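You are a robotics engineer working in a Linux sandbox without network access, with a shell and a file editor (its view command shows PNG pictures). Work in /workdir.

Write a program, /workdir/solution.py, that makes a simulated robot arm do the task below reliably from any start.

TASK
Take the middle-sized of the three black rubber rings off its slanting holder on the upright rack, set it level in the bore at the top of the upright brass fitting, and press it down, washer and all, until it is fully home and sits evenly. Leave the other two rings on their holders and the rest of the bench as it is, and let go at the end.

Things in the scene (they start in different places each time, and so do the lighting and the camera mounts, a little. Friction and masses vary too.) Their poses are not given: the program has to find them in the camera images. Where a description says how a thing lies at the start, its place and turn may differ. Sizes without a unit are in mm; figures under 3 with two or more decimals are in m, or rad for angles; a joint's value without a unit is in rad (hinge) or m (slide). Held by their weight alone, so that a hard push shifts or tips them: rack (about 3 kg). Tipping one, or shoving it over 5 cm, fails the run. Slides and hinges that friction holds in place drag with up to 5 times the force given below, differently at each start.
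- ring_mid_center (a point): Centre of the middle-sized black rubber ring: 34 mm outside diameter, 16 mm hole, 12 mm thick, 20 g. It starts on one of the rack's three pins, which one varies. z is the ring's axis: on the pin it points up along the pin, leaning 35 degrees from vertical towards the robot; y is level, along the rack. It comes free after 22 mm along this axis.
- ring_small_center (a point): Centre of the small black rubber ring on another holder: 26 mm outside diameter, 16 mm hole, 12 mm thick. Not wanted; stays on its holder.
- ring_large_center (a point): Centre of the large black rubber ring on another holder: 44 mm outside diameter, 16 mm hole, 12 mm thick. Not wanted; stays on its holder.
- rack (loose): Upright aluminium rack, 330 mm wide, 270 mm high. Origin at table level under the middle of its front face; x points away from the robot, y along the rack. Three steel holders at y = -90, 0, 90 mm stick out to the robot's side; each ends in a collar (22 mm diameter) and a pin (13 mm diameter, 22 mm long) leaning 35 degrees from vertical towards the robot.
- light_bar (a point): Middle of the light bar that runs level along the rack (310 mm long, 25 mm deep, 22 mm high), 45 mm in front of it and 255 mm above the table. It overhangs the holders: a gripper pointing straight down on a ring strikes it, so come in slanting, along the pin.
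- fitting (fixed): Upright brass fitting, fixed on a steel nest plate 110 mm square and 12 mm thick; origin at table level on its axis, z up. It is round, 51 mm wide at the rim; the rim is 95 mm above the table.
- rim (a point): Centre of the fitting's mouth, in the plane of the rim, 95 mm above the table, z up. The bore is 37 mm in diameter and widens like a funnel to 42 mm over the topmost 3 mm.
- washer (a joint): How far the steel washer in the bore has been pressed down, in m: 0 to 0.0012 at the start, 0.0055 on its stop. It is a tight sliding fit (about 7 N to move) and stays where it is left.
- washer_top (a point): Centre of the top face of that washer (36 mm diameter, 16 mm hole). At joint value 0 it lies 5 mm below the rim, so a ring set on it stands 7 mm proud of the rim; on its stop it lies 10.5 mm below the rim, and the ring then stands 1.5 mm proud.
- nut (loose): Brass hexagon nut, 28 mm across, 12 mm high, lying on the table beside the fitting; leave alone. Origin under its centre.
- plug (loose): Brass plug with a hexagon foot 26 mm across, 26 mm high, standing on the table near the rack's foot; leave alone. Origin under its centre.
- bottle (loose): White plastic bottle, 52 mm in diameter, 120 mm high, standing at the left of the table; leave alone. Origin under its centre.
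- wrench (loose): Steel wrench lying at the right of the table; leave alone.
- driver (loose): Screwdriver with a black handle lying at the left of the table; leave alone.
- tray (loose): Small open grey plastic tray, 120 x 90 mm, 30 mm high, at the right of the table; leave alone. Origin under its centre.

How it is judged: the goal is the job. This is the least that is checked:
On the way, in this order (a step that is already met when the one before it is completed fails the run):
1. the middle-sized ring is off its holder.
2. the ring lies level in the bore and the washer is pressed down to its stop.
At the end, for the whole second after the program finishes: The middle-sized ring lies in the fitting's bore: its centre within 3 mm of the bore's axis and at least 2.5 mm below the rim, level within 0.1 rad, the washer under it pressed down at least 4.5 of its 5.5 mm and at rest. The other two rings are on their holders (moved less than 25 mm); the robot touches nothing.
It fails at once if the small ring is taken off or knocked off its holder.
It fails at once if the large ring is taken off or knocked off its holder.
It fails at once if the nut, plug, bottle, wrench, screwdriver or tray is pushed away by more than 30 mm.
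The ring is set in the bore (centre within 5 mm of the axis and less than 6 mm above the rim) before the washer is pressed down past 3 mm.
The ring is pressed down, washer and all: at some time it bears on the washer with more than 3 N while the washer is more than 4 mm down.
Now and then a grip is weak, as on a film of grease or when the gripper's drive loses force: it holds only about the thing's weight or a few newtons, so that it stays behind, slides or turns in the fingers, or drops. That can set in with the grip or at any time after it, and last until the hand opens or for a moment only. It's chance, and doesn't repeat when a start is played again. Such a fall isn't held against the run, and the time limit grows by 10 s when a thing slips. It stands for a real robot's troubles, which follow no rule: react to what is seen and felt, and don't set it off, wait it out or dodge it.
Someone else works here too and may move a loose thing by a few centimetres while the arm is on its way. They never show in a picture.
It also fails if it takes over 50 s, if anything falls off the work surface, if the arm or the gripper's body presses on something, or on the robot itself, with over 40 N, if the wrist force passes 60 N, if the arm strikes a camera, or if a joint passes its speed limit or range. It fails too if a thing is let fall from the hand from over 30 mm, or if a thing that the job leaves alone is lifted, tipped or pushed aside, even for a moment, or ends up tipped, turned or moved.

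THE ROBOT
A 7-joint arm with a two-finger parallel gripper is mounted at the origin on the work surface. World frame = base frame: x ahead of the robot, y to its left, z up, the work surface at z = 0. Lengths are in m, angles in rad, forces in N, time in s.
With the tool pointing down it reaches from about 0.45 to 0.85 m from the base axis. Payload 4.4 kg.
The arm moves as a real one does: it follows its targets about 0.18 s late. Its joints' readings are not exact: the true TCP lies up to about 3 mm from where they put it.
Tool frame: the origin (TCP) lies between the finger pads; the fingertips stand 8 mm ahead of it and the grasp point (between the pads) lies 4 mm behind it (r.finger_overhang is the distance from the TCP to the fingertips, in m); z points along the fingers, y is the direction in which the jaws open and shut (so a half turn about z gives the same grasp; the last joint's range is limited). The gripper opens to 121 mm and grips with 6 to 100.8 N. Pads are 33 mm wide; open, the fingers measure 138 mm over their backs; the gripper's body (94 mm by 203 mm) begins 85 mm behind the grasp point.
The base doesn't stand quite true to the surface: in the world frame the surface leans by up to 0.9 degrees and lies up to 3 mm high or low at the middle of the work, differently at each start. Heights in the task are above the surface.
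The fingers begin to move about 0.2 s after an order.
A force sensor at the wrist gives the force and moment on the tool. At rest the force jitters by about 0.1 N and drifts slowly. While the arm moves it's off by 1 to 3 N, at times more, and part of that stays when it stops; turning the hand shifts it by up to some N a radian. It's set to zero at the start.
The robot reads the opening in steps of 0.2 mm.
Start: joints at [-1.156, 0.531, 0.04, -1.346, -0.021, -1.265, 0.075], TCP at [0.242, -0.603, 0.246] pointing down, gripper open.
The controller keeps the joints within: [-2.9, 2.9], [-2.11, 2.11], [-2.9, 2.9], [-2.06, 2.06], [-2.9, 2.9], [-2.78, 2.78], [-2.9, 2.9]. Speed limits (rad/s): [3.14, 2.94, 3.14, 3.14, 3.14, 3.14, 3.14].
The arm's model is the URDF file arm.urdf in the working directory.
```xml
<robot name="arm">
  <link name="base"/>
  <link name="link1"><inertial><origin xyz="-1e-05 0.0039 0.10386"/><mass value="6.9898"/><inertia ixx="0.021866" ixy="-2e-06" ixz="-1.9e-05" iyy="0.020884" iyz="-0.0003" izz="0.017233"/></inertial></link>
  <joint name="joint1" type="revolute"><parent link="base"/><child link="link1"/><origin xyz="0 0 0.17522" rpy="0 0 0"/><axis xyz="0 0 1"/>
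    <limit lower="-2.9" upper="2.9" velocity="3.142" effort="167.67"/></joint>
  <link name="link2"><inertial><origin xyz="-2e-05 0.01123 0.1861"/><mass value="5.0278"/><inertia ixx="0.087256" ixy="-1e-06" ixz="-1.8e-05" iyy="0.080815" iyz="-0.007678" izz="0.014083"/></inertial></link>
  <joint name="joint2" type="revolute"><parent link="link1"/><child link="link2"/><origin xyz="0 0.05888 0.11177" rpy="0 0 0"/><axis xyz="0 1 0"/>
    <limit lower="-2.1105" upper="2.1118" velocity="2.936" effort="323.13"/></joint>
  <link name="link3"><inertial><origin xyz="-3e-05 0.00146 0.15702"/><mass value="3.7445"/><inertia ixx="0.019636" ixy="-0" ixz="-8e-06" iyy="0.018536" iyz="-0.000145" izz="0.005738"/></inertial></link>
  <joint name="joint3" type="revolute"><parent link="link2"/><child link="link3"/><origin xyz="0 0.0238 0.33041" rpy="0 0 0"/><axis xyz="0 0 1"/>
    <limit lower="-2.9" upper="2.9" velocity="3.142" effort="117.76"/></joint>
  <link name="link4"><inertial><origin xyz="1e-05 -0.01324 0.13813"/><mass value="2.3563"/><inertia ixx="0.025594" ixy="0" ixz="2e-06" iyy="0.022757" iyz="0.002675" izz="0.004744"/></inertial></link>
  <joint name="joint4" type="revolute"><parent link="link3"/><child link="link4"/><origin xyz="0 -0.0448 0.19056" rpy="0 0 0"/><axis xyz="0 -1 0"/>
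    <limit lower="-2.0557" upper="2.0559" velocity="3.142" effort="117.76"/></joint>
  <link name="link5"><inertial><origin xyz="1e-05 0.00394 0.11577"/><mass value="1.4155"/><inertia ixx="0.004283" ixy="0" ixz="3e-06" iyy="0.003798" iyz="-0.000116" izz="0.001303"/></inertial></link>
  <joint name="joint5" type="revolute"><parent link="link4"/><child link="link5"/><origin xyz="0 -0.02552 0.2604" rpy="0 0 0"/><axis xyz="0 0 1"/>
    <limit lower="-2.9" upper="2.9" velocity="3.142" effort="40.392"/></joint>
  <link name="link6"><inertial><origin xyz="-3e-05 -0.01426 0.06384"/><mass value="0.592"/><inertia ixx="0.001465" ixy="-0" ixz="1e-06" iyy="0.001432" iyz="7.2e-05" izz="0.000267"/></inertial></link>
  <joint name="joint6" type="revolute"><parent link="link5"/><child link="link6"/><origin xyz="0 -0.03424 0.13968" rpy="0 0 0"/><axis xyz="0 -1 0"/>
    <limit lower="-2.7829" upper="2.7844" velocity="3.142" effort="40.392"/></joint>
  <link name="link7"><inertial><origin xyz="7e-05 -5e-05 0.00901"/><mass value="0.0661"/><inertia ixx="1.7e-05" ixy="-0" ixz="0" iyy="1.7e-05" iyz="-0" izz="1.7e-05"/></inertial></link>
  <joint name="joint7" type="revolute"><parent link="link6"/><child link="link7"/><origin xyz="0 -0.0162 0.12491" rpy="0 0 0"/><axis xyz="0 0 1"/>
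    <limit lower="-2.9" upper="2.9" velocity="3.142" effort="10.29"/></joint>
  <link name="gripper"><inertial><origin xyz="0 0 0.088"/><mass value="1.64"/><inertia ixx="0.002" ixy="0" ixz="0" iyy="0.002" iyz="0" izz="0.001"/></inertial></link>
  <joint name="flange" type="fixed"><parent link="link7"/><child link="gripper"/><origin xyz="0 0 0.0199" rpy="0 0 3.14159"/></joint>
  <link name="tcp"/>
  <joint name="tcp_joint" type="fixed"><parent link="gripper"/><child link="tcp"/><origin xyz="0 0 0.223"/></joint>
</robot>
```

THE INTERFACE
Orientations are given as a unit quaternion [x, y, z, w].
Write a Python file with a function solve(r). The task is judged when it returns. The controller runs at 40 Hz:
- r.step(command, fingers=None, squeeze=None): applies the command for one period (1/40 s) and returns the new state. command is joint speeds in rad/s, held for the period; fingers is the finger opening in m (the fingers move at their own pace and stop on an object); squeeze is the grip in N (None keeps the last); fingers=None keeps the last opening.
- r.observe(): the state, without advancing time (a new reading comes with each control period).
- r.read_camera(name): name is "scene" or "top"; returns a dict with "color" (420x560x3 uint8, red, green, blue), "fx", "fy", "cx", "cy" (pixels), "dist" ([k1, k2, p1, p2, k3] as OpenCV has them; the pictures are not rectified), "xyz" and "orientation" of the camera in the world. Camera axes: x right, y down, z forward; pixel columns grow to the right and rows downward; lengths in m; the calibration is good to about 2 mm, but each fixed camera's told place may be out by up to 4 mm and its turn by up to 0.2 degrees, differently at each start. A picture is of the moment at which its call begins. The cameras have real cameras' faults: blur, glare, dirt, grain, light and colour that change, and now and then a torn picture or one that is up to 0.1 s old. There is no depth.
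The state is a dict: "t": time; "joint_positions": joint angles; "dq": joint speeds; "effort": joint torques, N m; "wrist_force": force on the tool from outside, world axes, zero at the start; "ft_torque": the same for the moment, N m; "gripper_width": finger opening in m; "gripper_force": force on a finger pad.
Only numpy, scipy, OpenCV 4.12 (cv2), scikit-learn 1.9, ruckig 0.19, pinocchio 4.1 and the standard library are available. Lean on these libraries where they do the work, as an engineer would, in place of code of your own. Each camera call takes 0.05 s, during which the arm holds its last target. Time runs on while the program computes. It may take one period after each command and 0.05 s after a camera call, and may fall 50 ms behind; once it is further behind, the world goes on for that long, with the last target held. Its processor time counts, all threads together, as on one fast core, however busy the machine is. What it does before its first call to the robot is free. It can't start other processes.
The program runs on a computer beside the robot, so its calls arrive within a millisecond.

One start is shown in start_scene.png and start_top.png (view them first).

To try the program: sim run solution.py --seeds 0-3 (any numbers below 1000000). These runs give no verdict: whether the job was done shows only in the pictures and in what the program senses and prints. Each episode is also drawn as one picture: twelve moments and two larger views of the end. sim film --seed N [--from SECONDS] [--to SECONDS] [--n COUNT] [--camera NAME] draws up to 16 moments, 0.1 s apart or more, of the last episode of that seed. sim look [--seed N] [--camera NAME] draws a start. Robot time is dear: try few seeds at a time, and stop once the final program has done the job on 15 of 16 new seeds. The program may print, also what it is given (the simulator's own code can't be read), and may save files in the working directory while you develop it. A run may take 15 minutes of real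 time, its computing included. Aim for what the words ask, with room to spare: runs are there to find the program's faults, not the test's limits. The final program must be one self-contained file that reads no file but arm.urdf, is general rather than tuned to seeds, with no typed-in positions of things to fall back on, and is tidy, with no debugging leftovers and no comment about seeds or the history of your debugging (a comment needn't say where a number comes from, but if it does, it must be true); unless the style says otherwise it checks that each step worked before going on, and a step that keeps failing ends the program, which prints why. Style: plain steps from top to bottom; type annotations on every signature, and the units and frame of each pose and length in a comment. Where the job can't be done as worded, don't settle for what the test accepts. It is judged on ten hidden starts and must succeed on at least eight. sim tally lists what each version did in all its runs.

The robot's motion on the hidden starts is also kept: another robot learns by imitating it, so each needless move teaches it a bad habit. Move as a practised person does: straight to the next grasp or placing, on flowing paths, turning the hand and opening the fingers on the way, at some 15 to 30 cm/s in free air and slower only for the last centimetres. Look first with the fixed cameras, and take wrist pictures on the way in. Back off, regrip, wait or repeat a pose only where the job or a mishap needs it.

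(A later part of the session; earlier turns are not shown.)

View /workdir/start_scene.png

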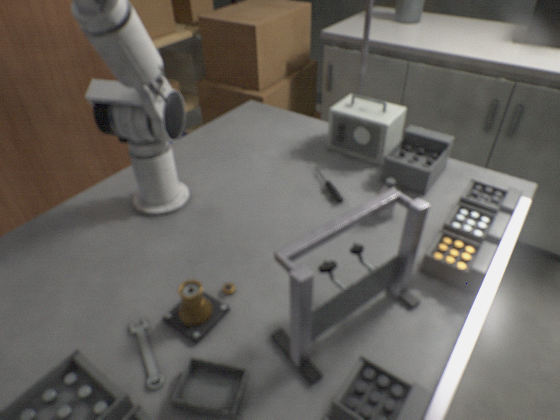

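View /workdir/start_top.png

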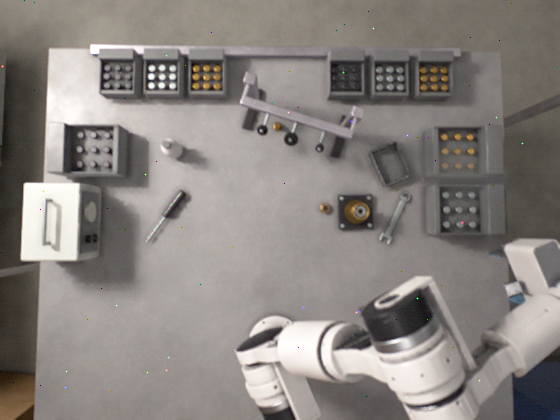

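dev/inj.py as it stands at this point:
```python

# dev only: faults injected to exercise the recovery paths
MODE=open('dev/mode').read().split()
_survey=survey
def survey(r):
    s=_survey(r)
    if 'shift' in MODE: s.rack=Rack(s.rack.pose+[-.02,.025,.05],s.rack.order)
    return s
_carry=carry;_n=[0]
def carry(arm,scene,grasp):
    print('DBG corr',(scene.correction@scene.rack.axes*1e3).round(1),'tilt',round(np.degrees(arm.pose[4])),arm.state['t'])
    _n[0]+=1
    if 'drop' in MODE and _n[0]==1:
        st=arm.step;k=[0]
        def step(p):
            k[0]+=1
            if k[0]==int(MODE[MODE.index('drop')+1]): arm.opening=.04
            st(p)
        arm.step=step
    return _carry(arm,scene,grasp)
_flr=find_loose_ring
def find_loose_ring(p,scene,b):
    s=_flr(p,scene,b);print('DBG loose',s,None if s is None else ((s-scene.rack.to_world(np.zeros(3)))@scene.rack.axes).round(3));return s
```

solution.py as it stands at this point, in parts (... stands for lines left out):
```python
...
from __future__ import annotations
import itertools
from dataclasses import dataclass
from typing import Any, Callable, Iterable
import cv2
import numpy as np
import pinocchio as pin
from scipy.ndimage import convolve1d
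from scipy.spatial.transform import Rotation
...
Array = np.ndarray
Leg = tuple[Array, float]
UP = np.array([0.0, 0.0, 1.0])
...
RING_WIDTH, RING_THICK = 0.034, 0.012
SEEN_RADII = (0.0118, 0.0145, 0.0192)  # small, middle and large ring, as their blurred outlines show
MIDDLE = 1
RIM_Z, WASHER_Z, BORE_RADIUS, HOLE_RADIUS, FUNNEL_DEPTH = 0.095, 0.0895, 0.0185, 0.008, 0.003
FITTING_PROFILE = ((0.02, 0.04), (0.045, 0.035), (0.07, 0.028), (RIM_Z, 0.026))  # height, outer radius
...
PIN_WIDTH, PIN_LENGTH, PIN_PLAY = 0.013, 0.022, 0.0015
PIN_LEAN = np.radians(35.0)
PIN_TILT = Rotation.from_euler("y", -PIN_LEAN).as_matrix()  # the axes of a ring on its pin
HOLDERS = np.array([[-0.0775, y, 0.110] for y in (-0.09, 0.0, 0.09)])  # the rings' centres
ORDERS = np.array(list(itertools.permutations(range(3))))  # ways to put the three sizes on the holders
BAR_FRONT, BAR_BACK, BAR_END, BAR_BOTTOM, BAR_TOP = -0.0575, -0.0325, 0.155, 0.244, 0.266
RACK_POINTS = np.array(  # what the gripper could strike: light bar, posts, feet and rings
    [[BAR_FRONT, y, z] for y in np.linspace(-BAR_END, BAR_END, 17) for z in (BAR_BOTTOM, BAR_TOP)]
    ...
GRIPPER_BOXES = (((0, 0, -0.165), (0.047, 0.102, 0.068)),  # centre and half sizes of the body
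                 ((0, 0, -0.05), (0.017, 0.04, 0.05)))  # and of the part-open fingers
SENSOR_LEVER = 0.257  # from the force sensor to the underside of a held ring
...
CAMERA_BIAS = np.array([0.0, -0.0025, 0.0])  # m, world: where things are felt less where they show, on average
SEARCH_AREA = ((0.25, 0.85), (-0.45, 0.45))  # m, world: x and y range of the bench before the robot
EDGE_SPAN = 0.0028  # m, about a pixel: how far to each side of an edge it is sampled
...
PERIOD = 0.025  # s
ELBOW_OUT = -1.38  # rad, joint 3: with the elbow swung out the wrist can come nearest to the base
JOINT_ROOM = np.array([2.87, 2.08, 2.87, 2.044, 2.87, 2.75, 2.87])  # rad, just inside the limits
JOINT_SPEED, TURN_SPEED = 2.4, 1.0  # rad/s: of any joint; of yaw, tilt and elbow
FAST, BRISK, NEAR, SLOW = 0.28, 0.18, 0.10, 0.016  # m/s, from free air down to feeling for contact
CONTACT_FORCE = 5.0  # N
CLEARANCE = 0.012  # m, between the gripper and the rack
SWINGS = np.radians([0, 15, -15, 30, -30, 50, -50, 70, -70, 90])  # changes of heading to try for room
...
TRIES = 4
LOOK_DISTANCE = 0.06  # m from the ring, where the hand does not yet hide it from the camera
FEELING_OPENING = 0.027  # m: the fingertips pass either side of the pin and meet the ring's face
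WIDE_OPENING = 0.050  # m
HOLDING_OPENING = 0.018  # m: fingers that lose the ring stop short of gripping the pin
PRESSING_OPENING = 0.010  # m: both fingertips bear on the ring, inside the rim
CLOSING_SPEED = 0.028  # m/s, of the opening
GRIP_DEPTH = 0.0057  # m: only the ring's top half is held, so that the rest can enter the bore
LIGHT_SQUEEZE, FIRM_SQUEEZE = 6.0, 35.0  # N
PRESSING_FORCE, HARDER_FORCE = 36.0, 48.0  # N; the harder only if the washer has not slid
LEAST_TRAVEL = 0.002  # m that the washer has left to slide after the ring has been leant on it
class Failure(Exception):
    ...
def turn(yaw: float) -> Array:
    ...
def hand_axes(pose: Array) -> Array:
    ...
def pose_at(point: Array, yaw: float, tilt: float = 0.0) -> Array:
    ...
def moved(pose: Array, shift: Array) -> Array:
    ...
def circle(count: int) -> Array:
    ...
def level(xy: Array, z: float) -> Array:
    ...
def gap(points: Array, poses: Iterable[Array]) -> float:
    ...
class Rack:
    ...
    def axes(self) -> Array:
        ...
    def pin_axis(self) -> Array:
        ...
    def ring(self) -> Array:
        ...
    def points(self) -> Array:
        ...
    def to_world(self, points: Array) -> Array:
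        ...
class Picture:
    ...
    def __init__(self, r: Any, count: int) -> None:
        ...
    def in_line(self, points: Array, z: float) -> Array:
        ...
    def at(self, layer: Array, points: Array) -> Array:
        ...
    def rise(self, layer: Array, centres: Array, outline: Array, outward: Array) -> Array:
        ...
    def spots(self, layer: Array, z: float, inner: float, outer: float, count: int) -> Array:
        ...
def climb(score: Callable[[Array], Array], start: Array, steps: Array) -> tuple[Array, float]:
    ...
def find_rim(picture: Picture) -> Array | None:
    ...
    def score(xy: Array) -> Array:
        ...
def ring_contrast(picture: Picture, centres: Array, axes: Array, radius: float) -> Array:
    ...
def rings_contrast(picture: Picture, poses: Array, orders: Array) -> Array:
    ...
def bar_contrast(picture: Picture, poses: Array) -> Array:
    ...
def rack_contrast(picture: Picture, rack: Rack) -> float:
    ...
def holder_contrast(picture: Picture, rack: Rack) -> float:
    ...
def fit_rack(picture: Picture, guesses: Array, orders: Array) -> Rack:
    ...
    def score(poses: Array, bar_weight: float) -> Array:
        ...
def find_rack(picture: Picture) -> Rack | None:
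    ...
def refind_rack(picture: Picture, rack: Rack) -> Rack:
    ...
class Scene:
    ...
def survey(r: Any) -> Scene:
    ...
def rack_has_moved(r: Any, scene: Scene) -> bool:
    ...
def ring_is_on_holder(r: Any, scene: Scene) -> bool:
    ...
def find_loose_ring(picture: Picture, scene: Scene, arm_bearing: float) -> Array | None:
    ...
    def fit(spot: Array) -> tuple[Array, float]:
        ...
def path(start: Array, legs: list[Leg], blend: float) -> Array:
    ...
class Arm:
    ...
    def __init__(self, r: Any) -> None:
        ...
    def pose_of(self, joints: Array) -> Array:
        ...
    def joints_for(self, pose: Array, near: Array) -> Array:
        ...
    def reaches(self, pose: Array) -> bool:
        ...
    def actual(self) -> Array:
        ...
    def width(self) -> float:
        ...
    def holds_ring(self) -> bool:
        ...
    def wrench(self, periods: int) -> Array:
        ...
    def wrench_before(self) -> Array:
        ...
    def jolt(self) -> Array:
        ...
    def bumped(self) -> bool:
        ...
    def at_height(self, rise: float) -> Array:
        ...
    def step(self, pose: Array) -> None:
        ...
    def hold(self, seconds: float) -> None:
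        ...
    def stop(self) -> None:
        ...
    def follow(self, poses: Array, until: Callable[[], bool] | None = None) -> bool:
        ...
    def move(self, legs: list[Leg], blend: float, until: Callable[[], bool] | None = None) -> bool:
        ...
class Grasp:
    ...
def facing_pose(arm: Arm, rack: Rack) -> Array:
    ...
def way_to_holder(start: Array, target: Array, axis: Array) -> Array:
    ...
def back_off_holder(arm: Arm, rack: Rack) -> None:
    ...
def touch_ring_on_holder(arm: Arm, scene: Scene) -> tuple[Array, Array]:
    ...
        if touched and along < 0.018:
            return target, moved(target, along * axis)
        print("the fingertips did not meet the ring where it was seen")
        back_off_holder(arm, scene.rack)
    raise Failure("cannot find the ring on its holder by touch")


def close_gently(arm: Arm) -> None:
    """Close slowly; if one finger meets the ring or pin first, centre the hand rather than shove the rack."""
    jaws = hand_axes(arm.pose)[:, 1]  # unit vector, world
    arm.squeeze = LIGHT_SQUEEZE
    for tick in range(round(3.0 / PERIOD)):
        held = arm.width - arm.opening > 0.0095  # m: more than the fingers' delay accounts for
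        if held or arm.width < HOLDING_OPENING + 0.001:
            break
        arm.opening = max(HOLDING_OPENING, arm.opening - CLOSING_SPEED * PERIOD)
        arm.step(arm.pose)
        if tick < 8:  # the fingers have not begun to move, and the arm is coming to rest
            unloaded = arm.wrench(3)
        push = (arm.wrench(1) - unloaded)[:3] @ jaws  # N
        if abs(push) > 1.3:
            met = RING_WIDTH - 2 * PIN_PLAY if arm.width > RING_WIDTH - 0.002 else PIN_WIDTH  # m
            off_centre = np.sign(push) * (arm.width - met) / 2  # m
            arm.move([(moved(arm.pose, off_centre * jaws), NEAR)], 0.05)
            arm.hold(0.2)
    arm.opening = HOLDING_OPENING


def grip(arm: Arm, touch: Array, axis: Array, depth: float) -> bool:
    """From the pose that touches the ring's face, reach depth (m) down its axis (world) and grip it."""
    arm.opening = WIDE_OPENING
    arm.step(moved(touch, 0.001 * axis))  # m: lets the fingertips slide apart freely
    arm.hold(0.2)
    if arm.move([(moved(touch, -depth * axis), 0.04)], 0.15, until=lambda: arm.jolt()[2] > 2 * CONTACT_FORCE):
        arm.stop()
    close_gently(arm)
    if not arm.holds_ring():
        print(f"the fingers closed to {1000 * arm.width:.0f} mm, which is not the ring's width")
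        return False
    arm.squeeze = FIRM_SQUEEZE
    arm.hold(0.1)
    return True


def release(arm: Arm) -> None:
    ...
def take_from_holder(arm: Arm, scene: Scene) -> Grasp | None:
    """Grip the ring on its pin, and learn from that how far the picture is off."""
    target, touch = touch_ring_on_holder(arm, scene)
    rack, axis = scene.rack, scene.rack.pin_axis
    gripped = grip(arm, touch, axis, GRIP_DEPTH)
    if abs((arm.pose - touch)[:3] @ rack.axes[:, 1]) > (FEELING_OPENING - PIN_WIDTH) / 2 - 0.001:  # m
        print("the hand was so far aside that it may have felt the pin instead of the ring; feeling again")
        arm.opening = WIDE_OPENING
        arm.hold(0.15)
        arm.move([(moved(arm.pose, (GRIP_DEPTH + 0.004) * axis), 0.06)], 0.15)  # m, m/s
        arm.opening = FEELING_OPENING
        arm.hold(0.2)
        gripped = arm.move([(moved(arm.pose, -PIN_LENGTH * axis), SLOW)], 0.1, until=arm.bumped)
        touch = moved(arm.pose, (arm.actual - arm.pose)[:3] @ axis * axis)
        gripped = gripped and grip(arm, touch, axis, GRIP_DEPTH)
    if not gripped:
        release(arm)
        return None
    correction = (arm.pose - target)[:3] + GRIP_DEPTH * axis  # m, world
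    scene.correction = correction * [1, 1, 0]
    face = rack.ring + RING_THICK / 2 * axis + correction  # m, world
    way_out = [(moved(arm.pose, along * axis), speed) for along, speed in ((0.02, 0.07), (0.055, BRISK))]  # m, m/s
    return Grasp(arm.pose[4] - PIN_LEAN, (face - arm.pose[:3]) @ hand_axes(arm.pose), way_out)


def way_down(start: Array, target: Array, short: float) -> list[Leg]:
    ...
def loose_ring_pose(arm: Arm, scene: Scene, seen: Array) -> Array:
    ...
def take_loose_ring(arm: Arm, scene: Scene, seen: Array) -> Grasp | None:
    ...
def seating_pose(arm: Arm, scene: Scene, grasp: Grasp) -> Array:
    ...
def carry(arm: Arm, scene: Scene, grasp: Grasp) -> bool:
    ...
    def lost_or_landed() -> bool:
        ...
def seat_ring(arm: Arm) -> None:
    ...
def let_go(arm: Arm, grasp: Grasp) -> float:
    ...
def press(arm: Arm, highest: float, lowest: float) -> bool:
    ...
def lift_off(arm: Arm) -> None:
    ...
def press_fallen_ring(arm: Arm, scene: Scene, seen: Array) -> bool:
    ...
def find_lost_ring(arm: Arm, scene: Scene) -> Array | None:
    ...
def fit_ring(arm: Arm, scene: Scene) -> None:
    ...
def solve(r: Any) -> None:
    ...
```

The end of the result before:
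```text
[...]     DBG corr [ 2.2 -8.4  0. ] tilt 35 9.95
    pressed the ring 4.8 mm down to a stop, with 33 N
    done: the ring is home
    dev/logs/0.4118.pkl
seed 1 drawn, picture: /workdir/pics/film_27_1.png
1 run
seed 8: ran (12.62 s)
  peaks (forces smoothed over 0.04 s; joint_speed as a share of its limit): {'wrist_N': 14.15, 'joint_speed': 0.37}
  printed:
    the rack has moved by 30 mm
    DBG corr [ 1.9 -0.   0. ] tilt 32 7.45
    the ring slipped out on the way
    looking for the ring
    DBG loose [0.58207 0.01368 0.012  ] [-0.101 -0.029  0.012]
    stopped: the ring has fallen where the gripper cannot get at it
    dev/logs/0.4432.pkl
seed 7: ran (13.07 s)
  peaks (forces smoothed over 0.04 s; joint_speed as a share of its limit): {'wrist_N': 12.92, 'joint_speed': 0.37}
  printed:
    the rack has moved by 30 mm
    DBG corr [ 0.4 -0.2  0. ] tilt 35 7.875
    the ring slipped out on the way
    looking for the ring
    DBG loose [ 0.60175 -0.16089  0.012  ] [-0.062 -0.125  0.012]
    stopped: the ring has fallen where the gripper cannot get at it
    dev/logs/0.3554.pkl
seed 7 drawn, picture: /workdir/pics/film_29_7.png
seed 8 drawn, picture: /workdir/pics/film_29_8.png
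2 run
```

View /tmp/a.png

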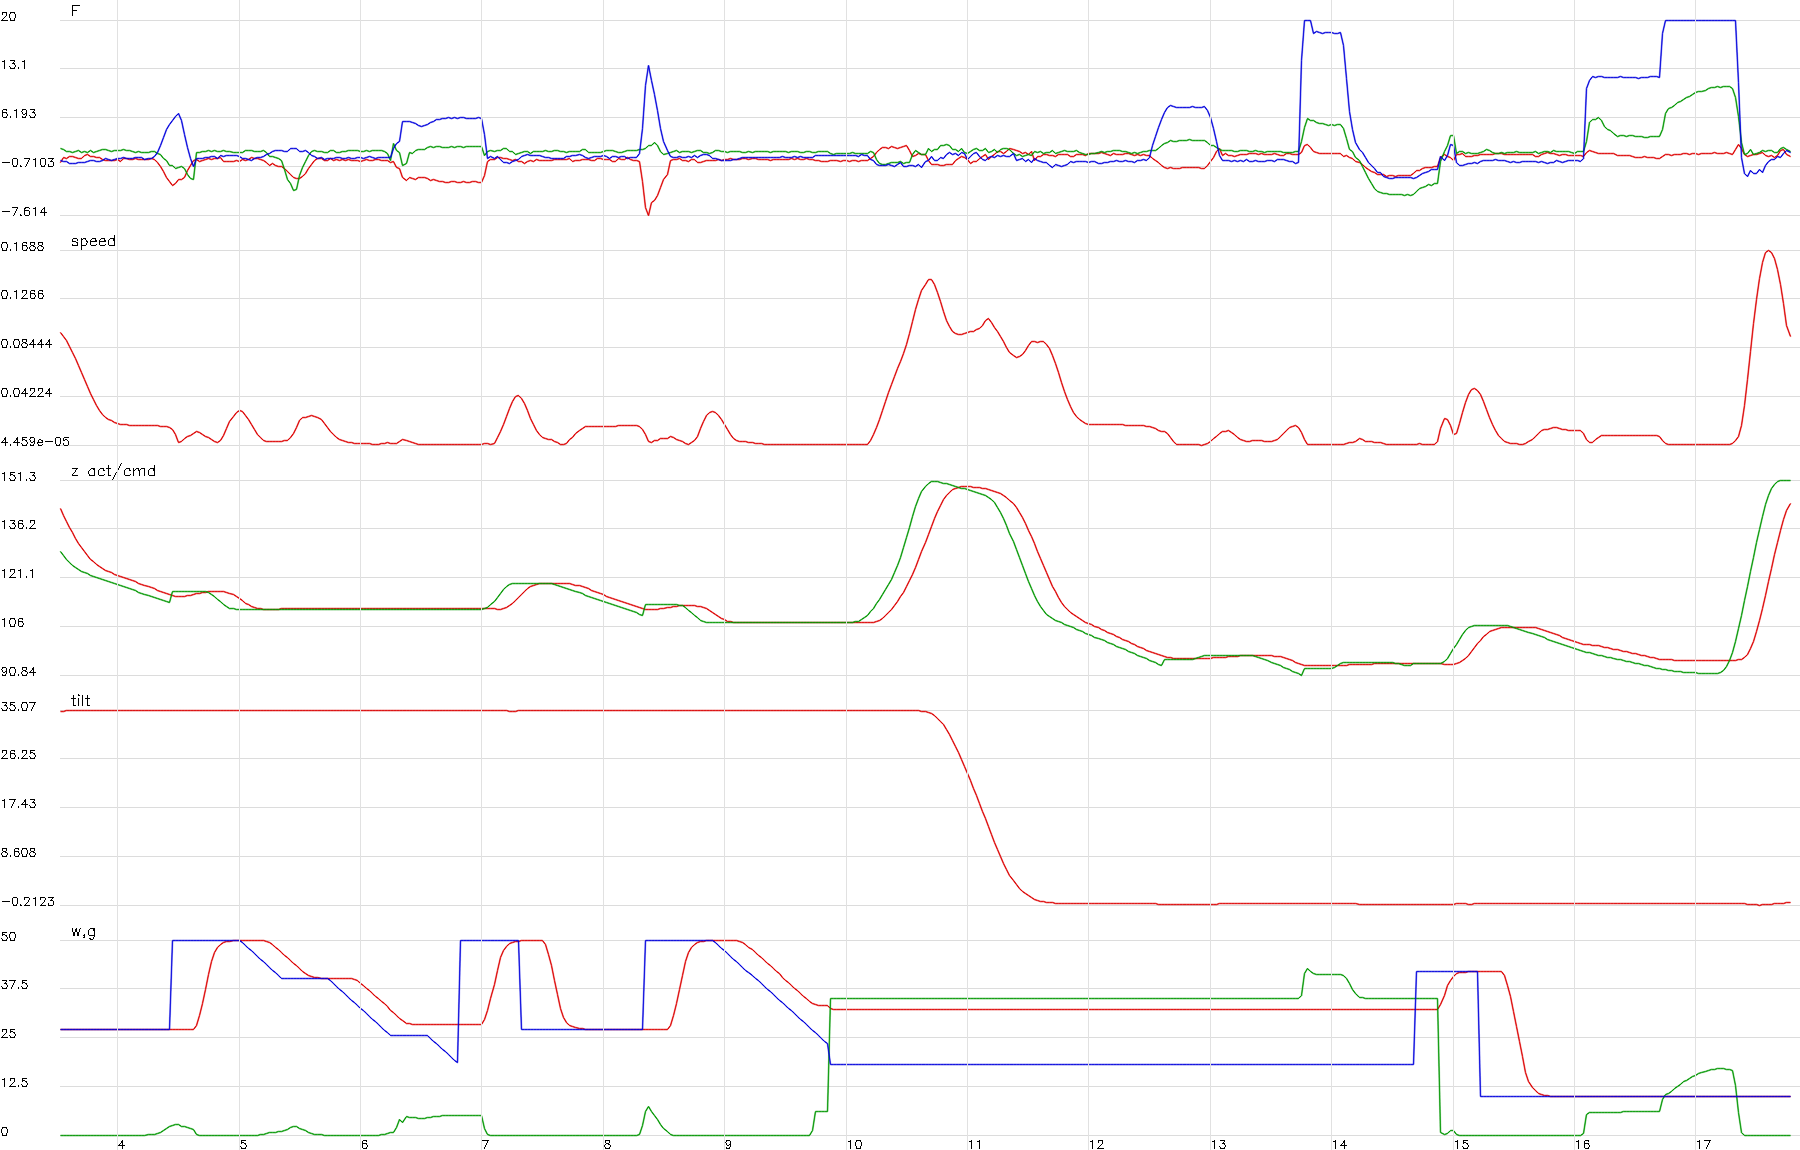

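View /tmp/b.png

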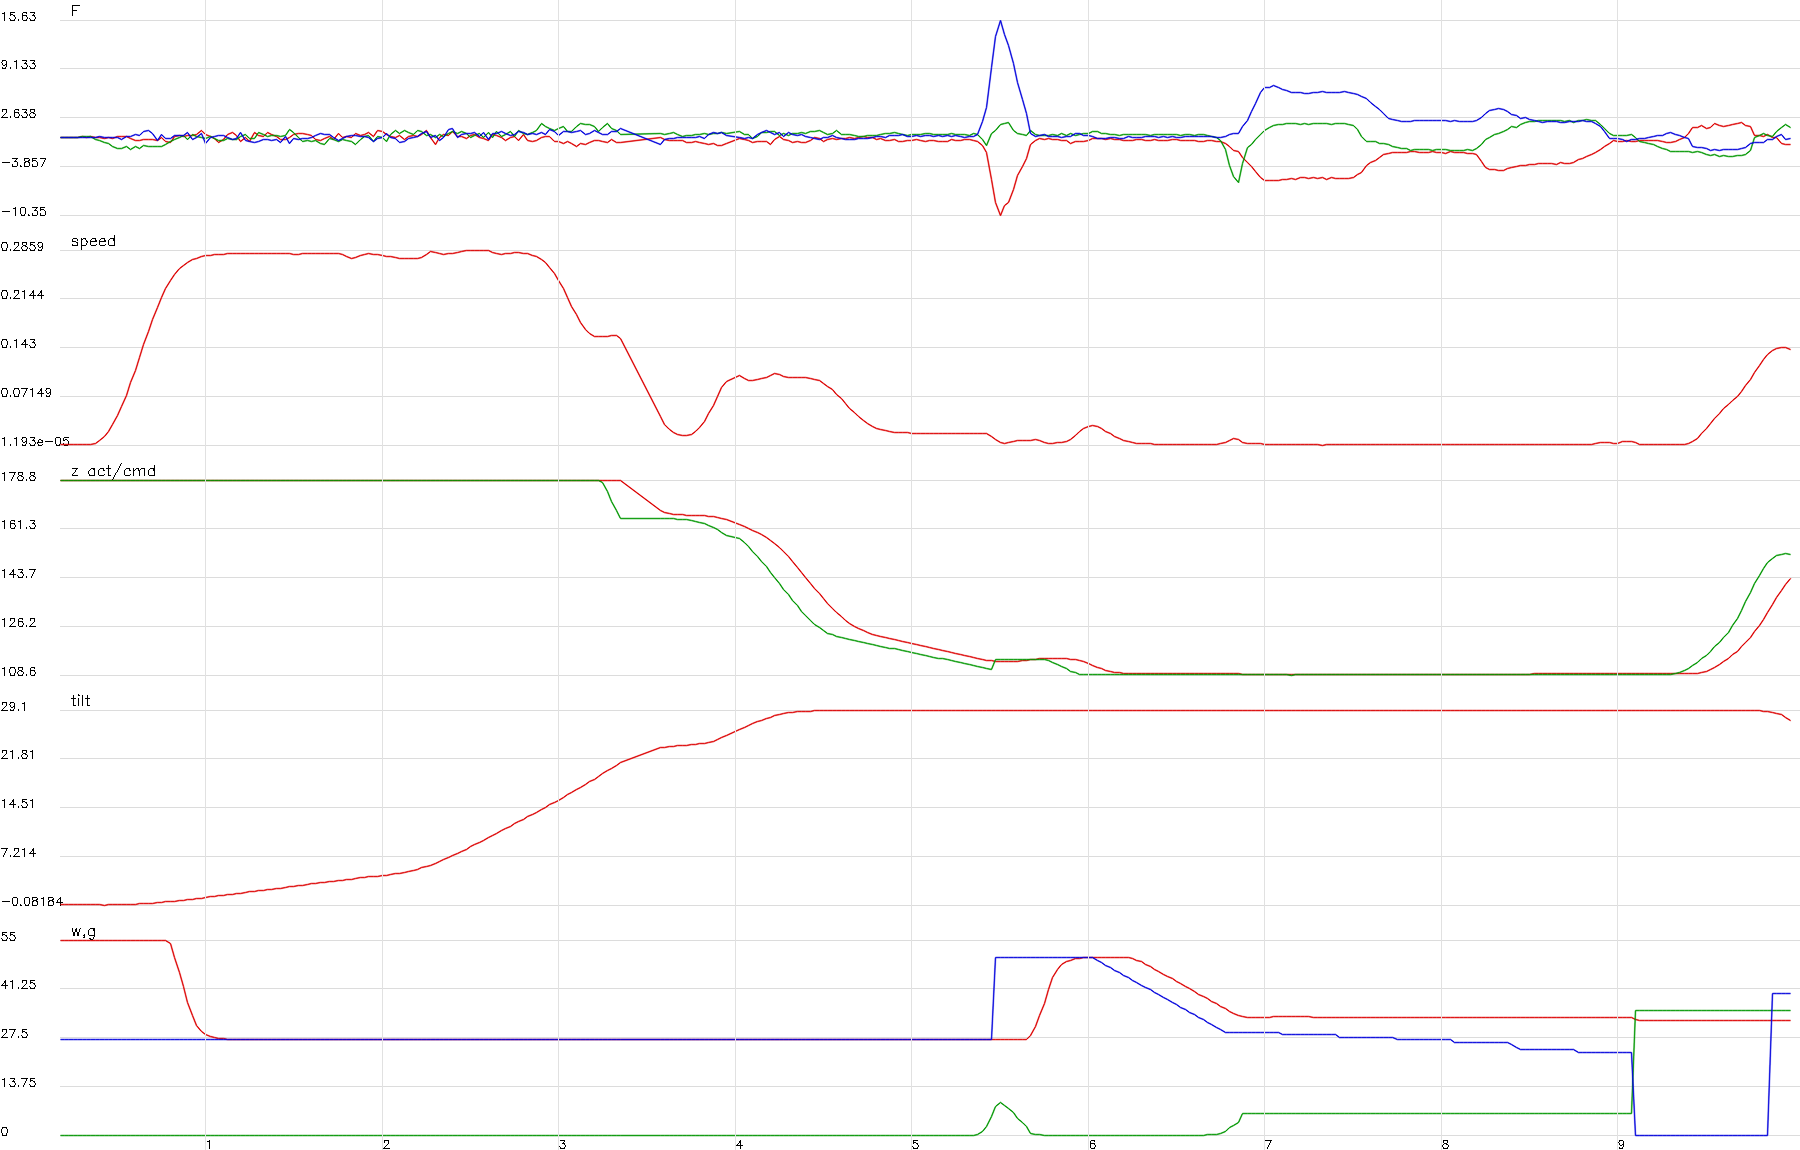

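```bash
cd /workdir; python - <<'E'
s=open('solution.py').read()
def rep(a,b):
    global s
    assert s.count(a)==1,(s.count(a),a); s=s.replace(a,b)
a=s.index("def close_gently");b=s.index("def grip(")
s=s[:a]+'''def close_gently(arm: Arm) -> bool:
    """Close slowly; if one finger meets the ring or pin first, centre the hand rather than shove the rack.

    False if the hand was so far aside that a fingertip may have felt the pin instead of the ring.
    """
    jaws, centred = hand_axes(arm.pose)[:, 1], False  # unit vector, world
    arm.squeeze = LIGHT_SQUEEZE
    for tick in range(round(3.0 / PERIOD)):
        held = arm.width - arm.opening > 0.0095  # m: more than the fingers' delay accounts for
        if held or arm.width < HOLDING_OPENING + 0.001:
            break
        arm.opening = max(HOLDING_OPENING, arm.opening - CLOSING_SPEED * PERIOD)
        arm.step(arm.pose)
        if tick < 8:  # the fingers have not begun to move, and the arm is coming to rest
            unloaded = arm.wrench(3)
        push = (arm.wrench(1) - unloaded)[:3] @ jaws  # N
        if abs(push) > 1.3 and not centred:
            met = RING_WIDTH - 2 * PIN_PLAY if arm.width > RING_WIDTH - 0.002 else PIN_WIDTH  # m
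            aside, centred = (arm.width - met) / 2, True  # m
            arm.move([(moved(arm.pose, np.sign(push) * aside * jaws), NEAR)], 0.05)
            if aside > (FEELING_OPENING - PIN_WIDTH) / 2 - 0.001:
                print(f"the hand was {1000 * aside:.0f} mm to one side")
                return False
    arm.opening = HOLDING_OPENING
    return True


'''+s[b:]
rep("    close_gently(arm)\n","    if not close_gently(arm):\n        return False\n")
a=s.index("    gripped = grip(arm, touch, axis, GRIP_DEPTH)\n");b=s.index("    correction = (arm.pose - target)")
s=s[:a]+'''    gripped = grip(arm, touch, axis, GRIP_DEPTH)
    if not gripped:  # the hand is now centred, so feel for the ring's face once more from just above
        arm.opening = WIDE_OPENING
        arm.move([(moved(arm.pose, (GRIP_DEPTH + 0.004) * axis), 0.04)], 0.15)  # m, m/s
        arm.opening = FEELING_OPENING
        arm.hold(0.2)
        if arm.move([(moved(arm.pose, -1.3 * PIN_LENGTH * axis), SLOW)], 0.1, until=arm.bumped):
            gripped = grip(arm, moved(arm.pose, (arm.actual - arm.pose)[:3] @ axis * axis), axis, GRIP_DEPTH)
    if not gripped:
        release(arm)
        return None
'''+s[b:]
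open('solution.py','w').write(s)
s=open('dev/inj.py').read()
s=s.replace("    return _carry(arm","""    if 'put' in MODE and _n[0]==1:
        d=np.array([float(x) for x in MODE[MODE.index('put')+1:][:3]]);seat=seating_pose(arm,scene,grasp);p=moved(seat,[d[0],d[1],0])
        arm.move(grasp.way_out+[(moved(p,.05*UP),FAST),(moved(p,d[2]*UP),NEAR)],.35);arm.hold(.3);arm.opening=.045;arm.hold(.4);return False
    return _carry(arm""")
open('dev/inj.py','w').write(s)
E
cat solution.py dev/inj.py dev/log.py > dev/run.py; cp solution.py dev/m.py
echo put 0 -0.12 -0.068 > dev/mode; sim run dev/run.py --seeds 7
echo put 0.003 0.006 0.009 > dev/mode; sim run dev/run.py --seeds 8
echo put 0 0 0.012 > dev/mode; sim run dev/run.py --seeds 9
```

```text
seed 7: ran (26.22 s)
  peaks (forces smoothed over 0.04 s; joint_speed as a share of its limit): {'wrist_N': 36.78, 'joint_speed': 0.35}
  printed:
    DBG corr [0.4 1.6 0. ] tilt 35 6.475
    looking for the ring
    DBG loose [ 0.451   -0.02118  0.012  ] [-0.252 -0.047  0.012]
    DBG corr [0.4 1.6 0. ] tilt 0 18.05
    pressed the ring 4.9 mm down to a stop, with 35 N
    done: the ring is home
    dev/logs/0.3554.pkl
seed 7 drawn, picture: /workdir/pics/film_30_7.png
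1 run
seed 8: ran (26.87 s)
  peaks (forces smoothed over 0.04 s; joint_speed as a share of its limit): {'wrist_N': 36.67, 'joint_speed': 0.37}
  printed:
    DBG corr [ 1.9 -0.   0. ] tilt 32 6.85
    looking for the ring
    DBG loose [ 0.45901 -0.07869  0.101  ] [-0.246 -0.081  0.101]
    DBG corr [ 1.9 -0.   0. ] tilt 0 17.275
    pressed the ring 5.6 mm down to a stop, with 35 N
    done: the ring is home
    dev/logs/0.4432.pkl
seed 8 drawn, picture: /workdir/pics/film_31_8.png
1 run
seed 9: ran (23.97 s)
  peaks (forces smoothed over 0.04 s; joint_speed as a share of its limit): {'wrist_N': 36.75, 'joint_speed': 0.37}
  printed:
    DBG corr [ 0.3 -2.   0. ] tilt 29 6.525
    looking for the ring
    DBG loose [ 0.42815 -0.07162  0.101  ] [-0.171 -0.034  0.101]
    DBG corr [ 0.3 -2.   0. ] tilt 0 16.625
    pressed the ring 4.9 mm down to a stop, with 36 N
    done: the ring is home
    dev/logs/0.4218.pkl
seed 9 drawn, picture: /workdir/pics/film_32_9.png
1 run
```

View /workdir/pics/film_30_7.png

```bash
cd /workdir/dev; cat > off.py <<'E'
import pickle,os,numpy as np
from m import *
import m
os.chdir('..');np.set_printoptions(precision=2,suppress=True,linewidth=170)
Q0=np.array([-1.156,0.531,0.04,-1.346,-0.021,-1.265,0.075])
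class R_:
    finger_overhang=.008
    def observe(s): return dict(joint_positions=Q0,gripper_width=.032)
rows=pickle.load(open('dev/rows.pkl','rb'));worst=[]
for s,pose,o,rim in rows:
  for k in range(3):
    a=Arm(R_());rk=Rack(pose,np.roll(o,k));ax=rk.pin_axis
    try: t=facing_pose(a,rk)
    except Failure as e: print(s,k,'r %.3f'%np.hypot(*rk.ring[:2]),e);continue
    P=way_to_holder(a.pose,t,ax);P=P[:np.argmax((P-t)[:,:3]@ax<-.008)]
    a.pose=moved(t,-GRIP_DEPTH*ax);face=rk.ring+.006*ax
    g=Grasp(t[4]-PIN_LEAN,(face-a.pose[:3])@hand_axes(a.pose),[(moved(a.pose,d*ax),v) for d,v in ((.02,.07),(.055,BRISK))]);sc=Scene(None,rk,0,0,rim,np.zeros(3))
    C=[];n=[0]
    def fol(p,until=None): C.extend(p);n[0]+=1;return n[0]>1
    a.follow=fol
    try: carry(a,sc,g);seat=seating_pose(a,sc,g)
    except Failure as e: print(s,k,e);continue
    C=np.array(C);C=C[C[:,2]>seat[2]-.002];q=Q0;Q=[]
    for p in [*P,*C]: q=a.joints_for(p,q);Q.append(q)
    Q=np.array(Q);frame=rk.points[:-18];fit=level(rim+.026*circle(16),.095)
    r=[np.degrees(t[4]),np.abs(Q[:,3]).max(),1e3*gap(frame,P),1e3*gap(frame,C),1e3*gap(rk.points[-18:],C[28:]),1e3*gap(fit,P),np.degrees(seat[3]-t[3]),np.degrees(seat[4]-g.level_tilt),a.reaches(pose_at(rim,seat[3]))]
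    worst.append(r)
    if r[1]>2.044 or min(r[2:6])<8 or r[6] or r[7]>.1 or not r[8]: print(s,k,np.array(r))
W=np.array(worst);print(len(W),W.min(0),W.max(0))
E
python off.py
```

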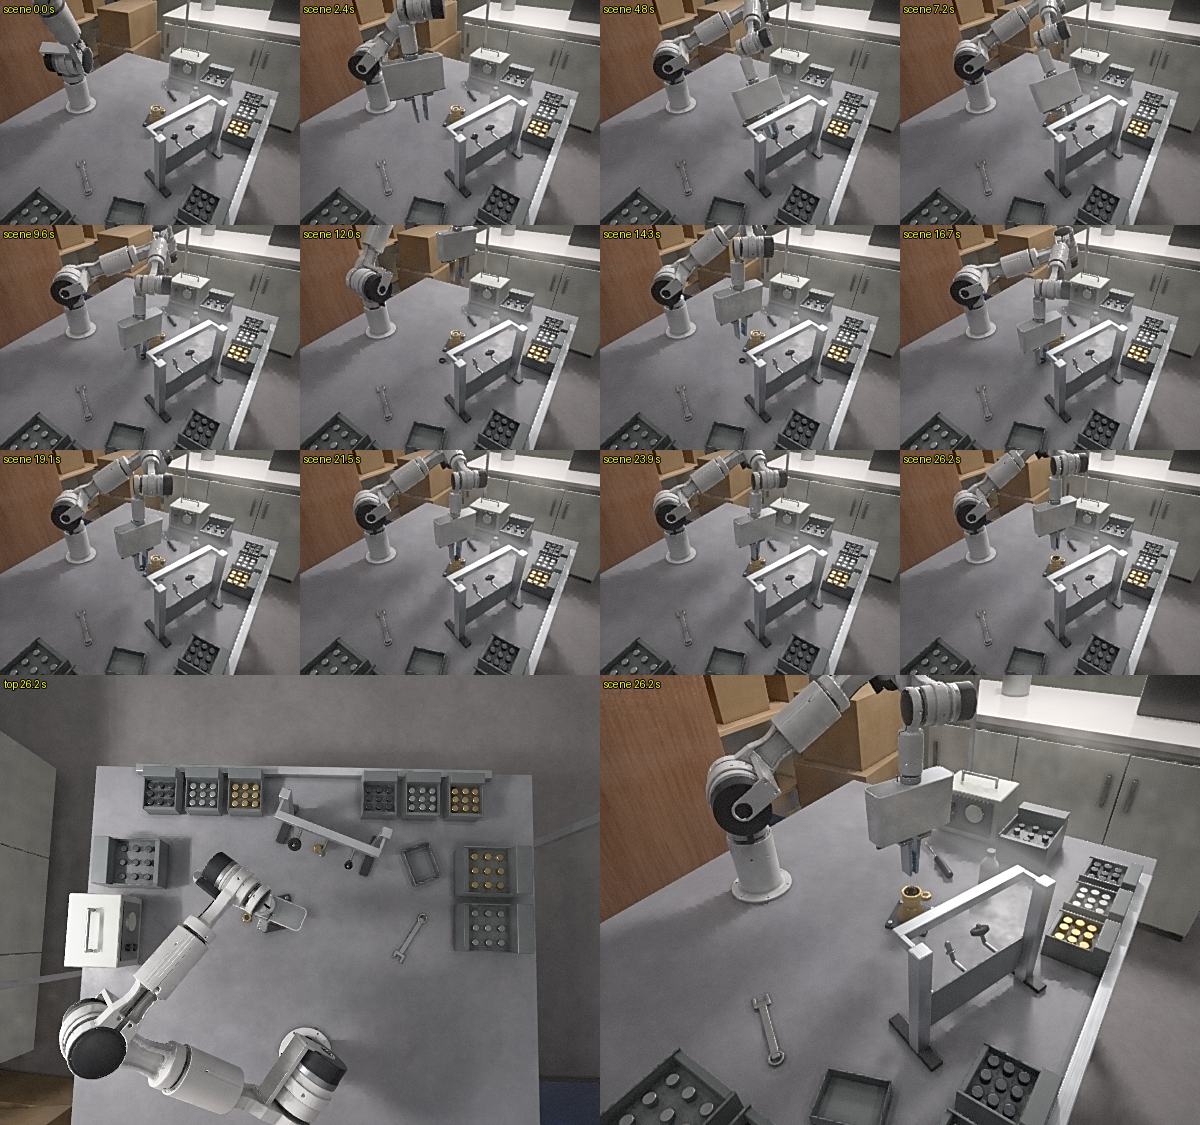

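```text
5 0 [ 29.     2.05  37.16  37.36  33.11 139.91   0.     0.     1.  ]
5 1 [ 35.     2.07  46.24  46.24  32.81 140.91   0.     0.     1.  ]
104 1 [21.    2.02 23.49 16.94 30.95 47.88  0.    3.    1.  ]
104 2 [21.    2.02 23.56 16.94 30.95 27.71  0.    3.    1.  ]
119 0 [20.    2.02 21.75 12.17 27.19 20.31  0.    6.    1.  ]
119 1 [19.    2.02 19.91 18.5  28.46 17.64  0.    9.    1.  ]
119 2 [22.    2.02 25.3  17.94 27.9  68.05  0.    6.    1.  ]
126 0 [ 35.     1.97  46.24  18.7   26.52 156.19  15.     0.     1.  ]
126 1 [ 28.     2.02  35.55  13.59  29.93 103.41  15.     3.     1.  ]
126 2 [ 32.     2.02  41.81  15.71  27.55 150.64  15.     0.     1.  ]
127 0 [ 15.     2.02  12.34  13.01  29.11 125.91   0.     9.     1.  ]
127 1 [16.    2.02 14.2  12.38 29.29 27.13  0.    6.    1.  ]
127 2 [14.    2.03 10.38 11.09 28.52 72.52  0.    9.    1.  ]
131 2 [ 35.     2.05  46.24  30.87  32.87 167.66   0.     0.     1.  ]
168 [14.    1.77 10.38 11.09 26.52 17.64  0.    0.    1.  ] [ 35.     2.07  46.24  46.24  38.92 262.6   15.     9.     1.  ]
```

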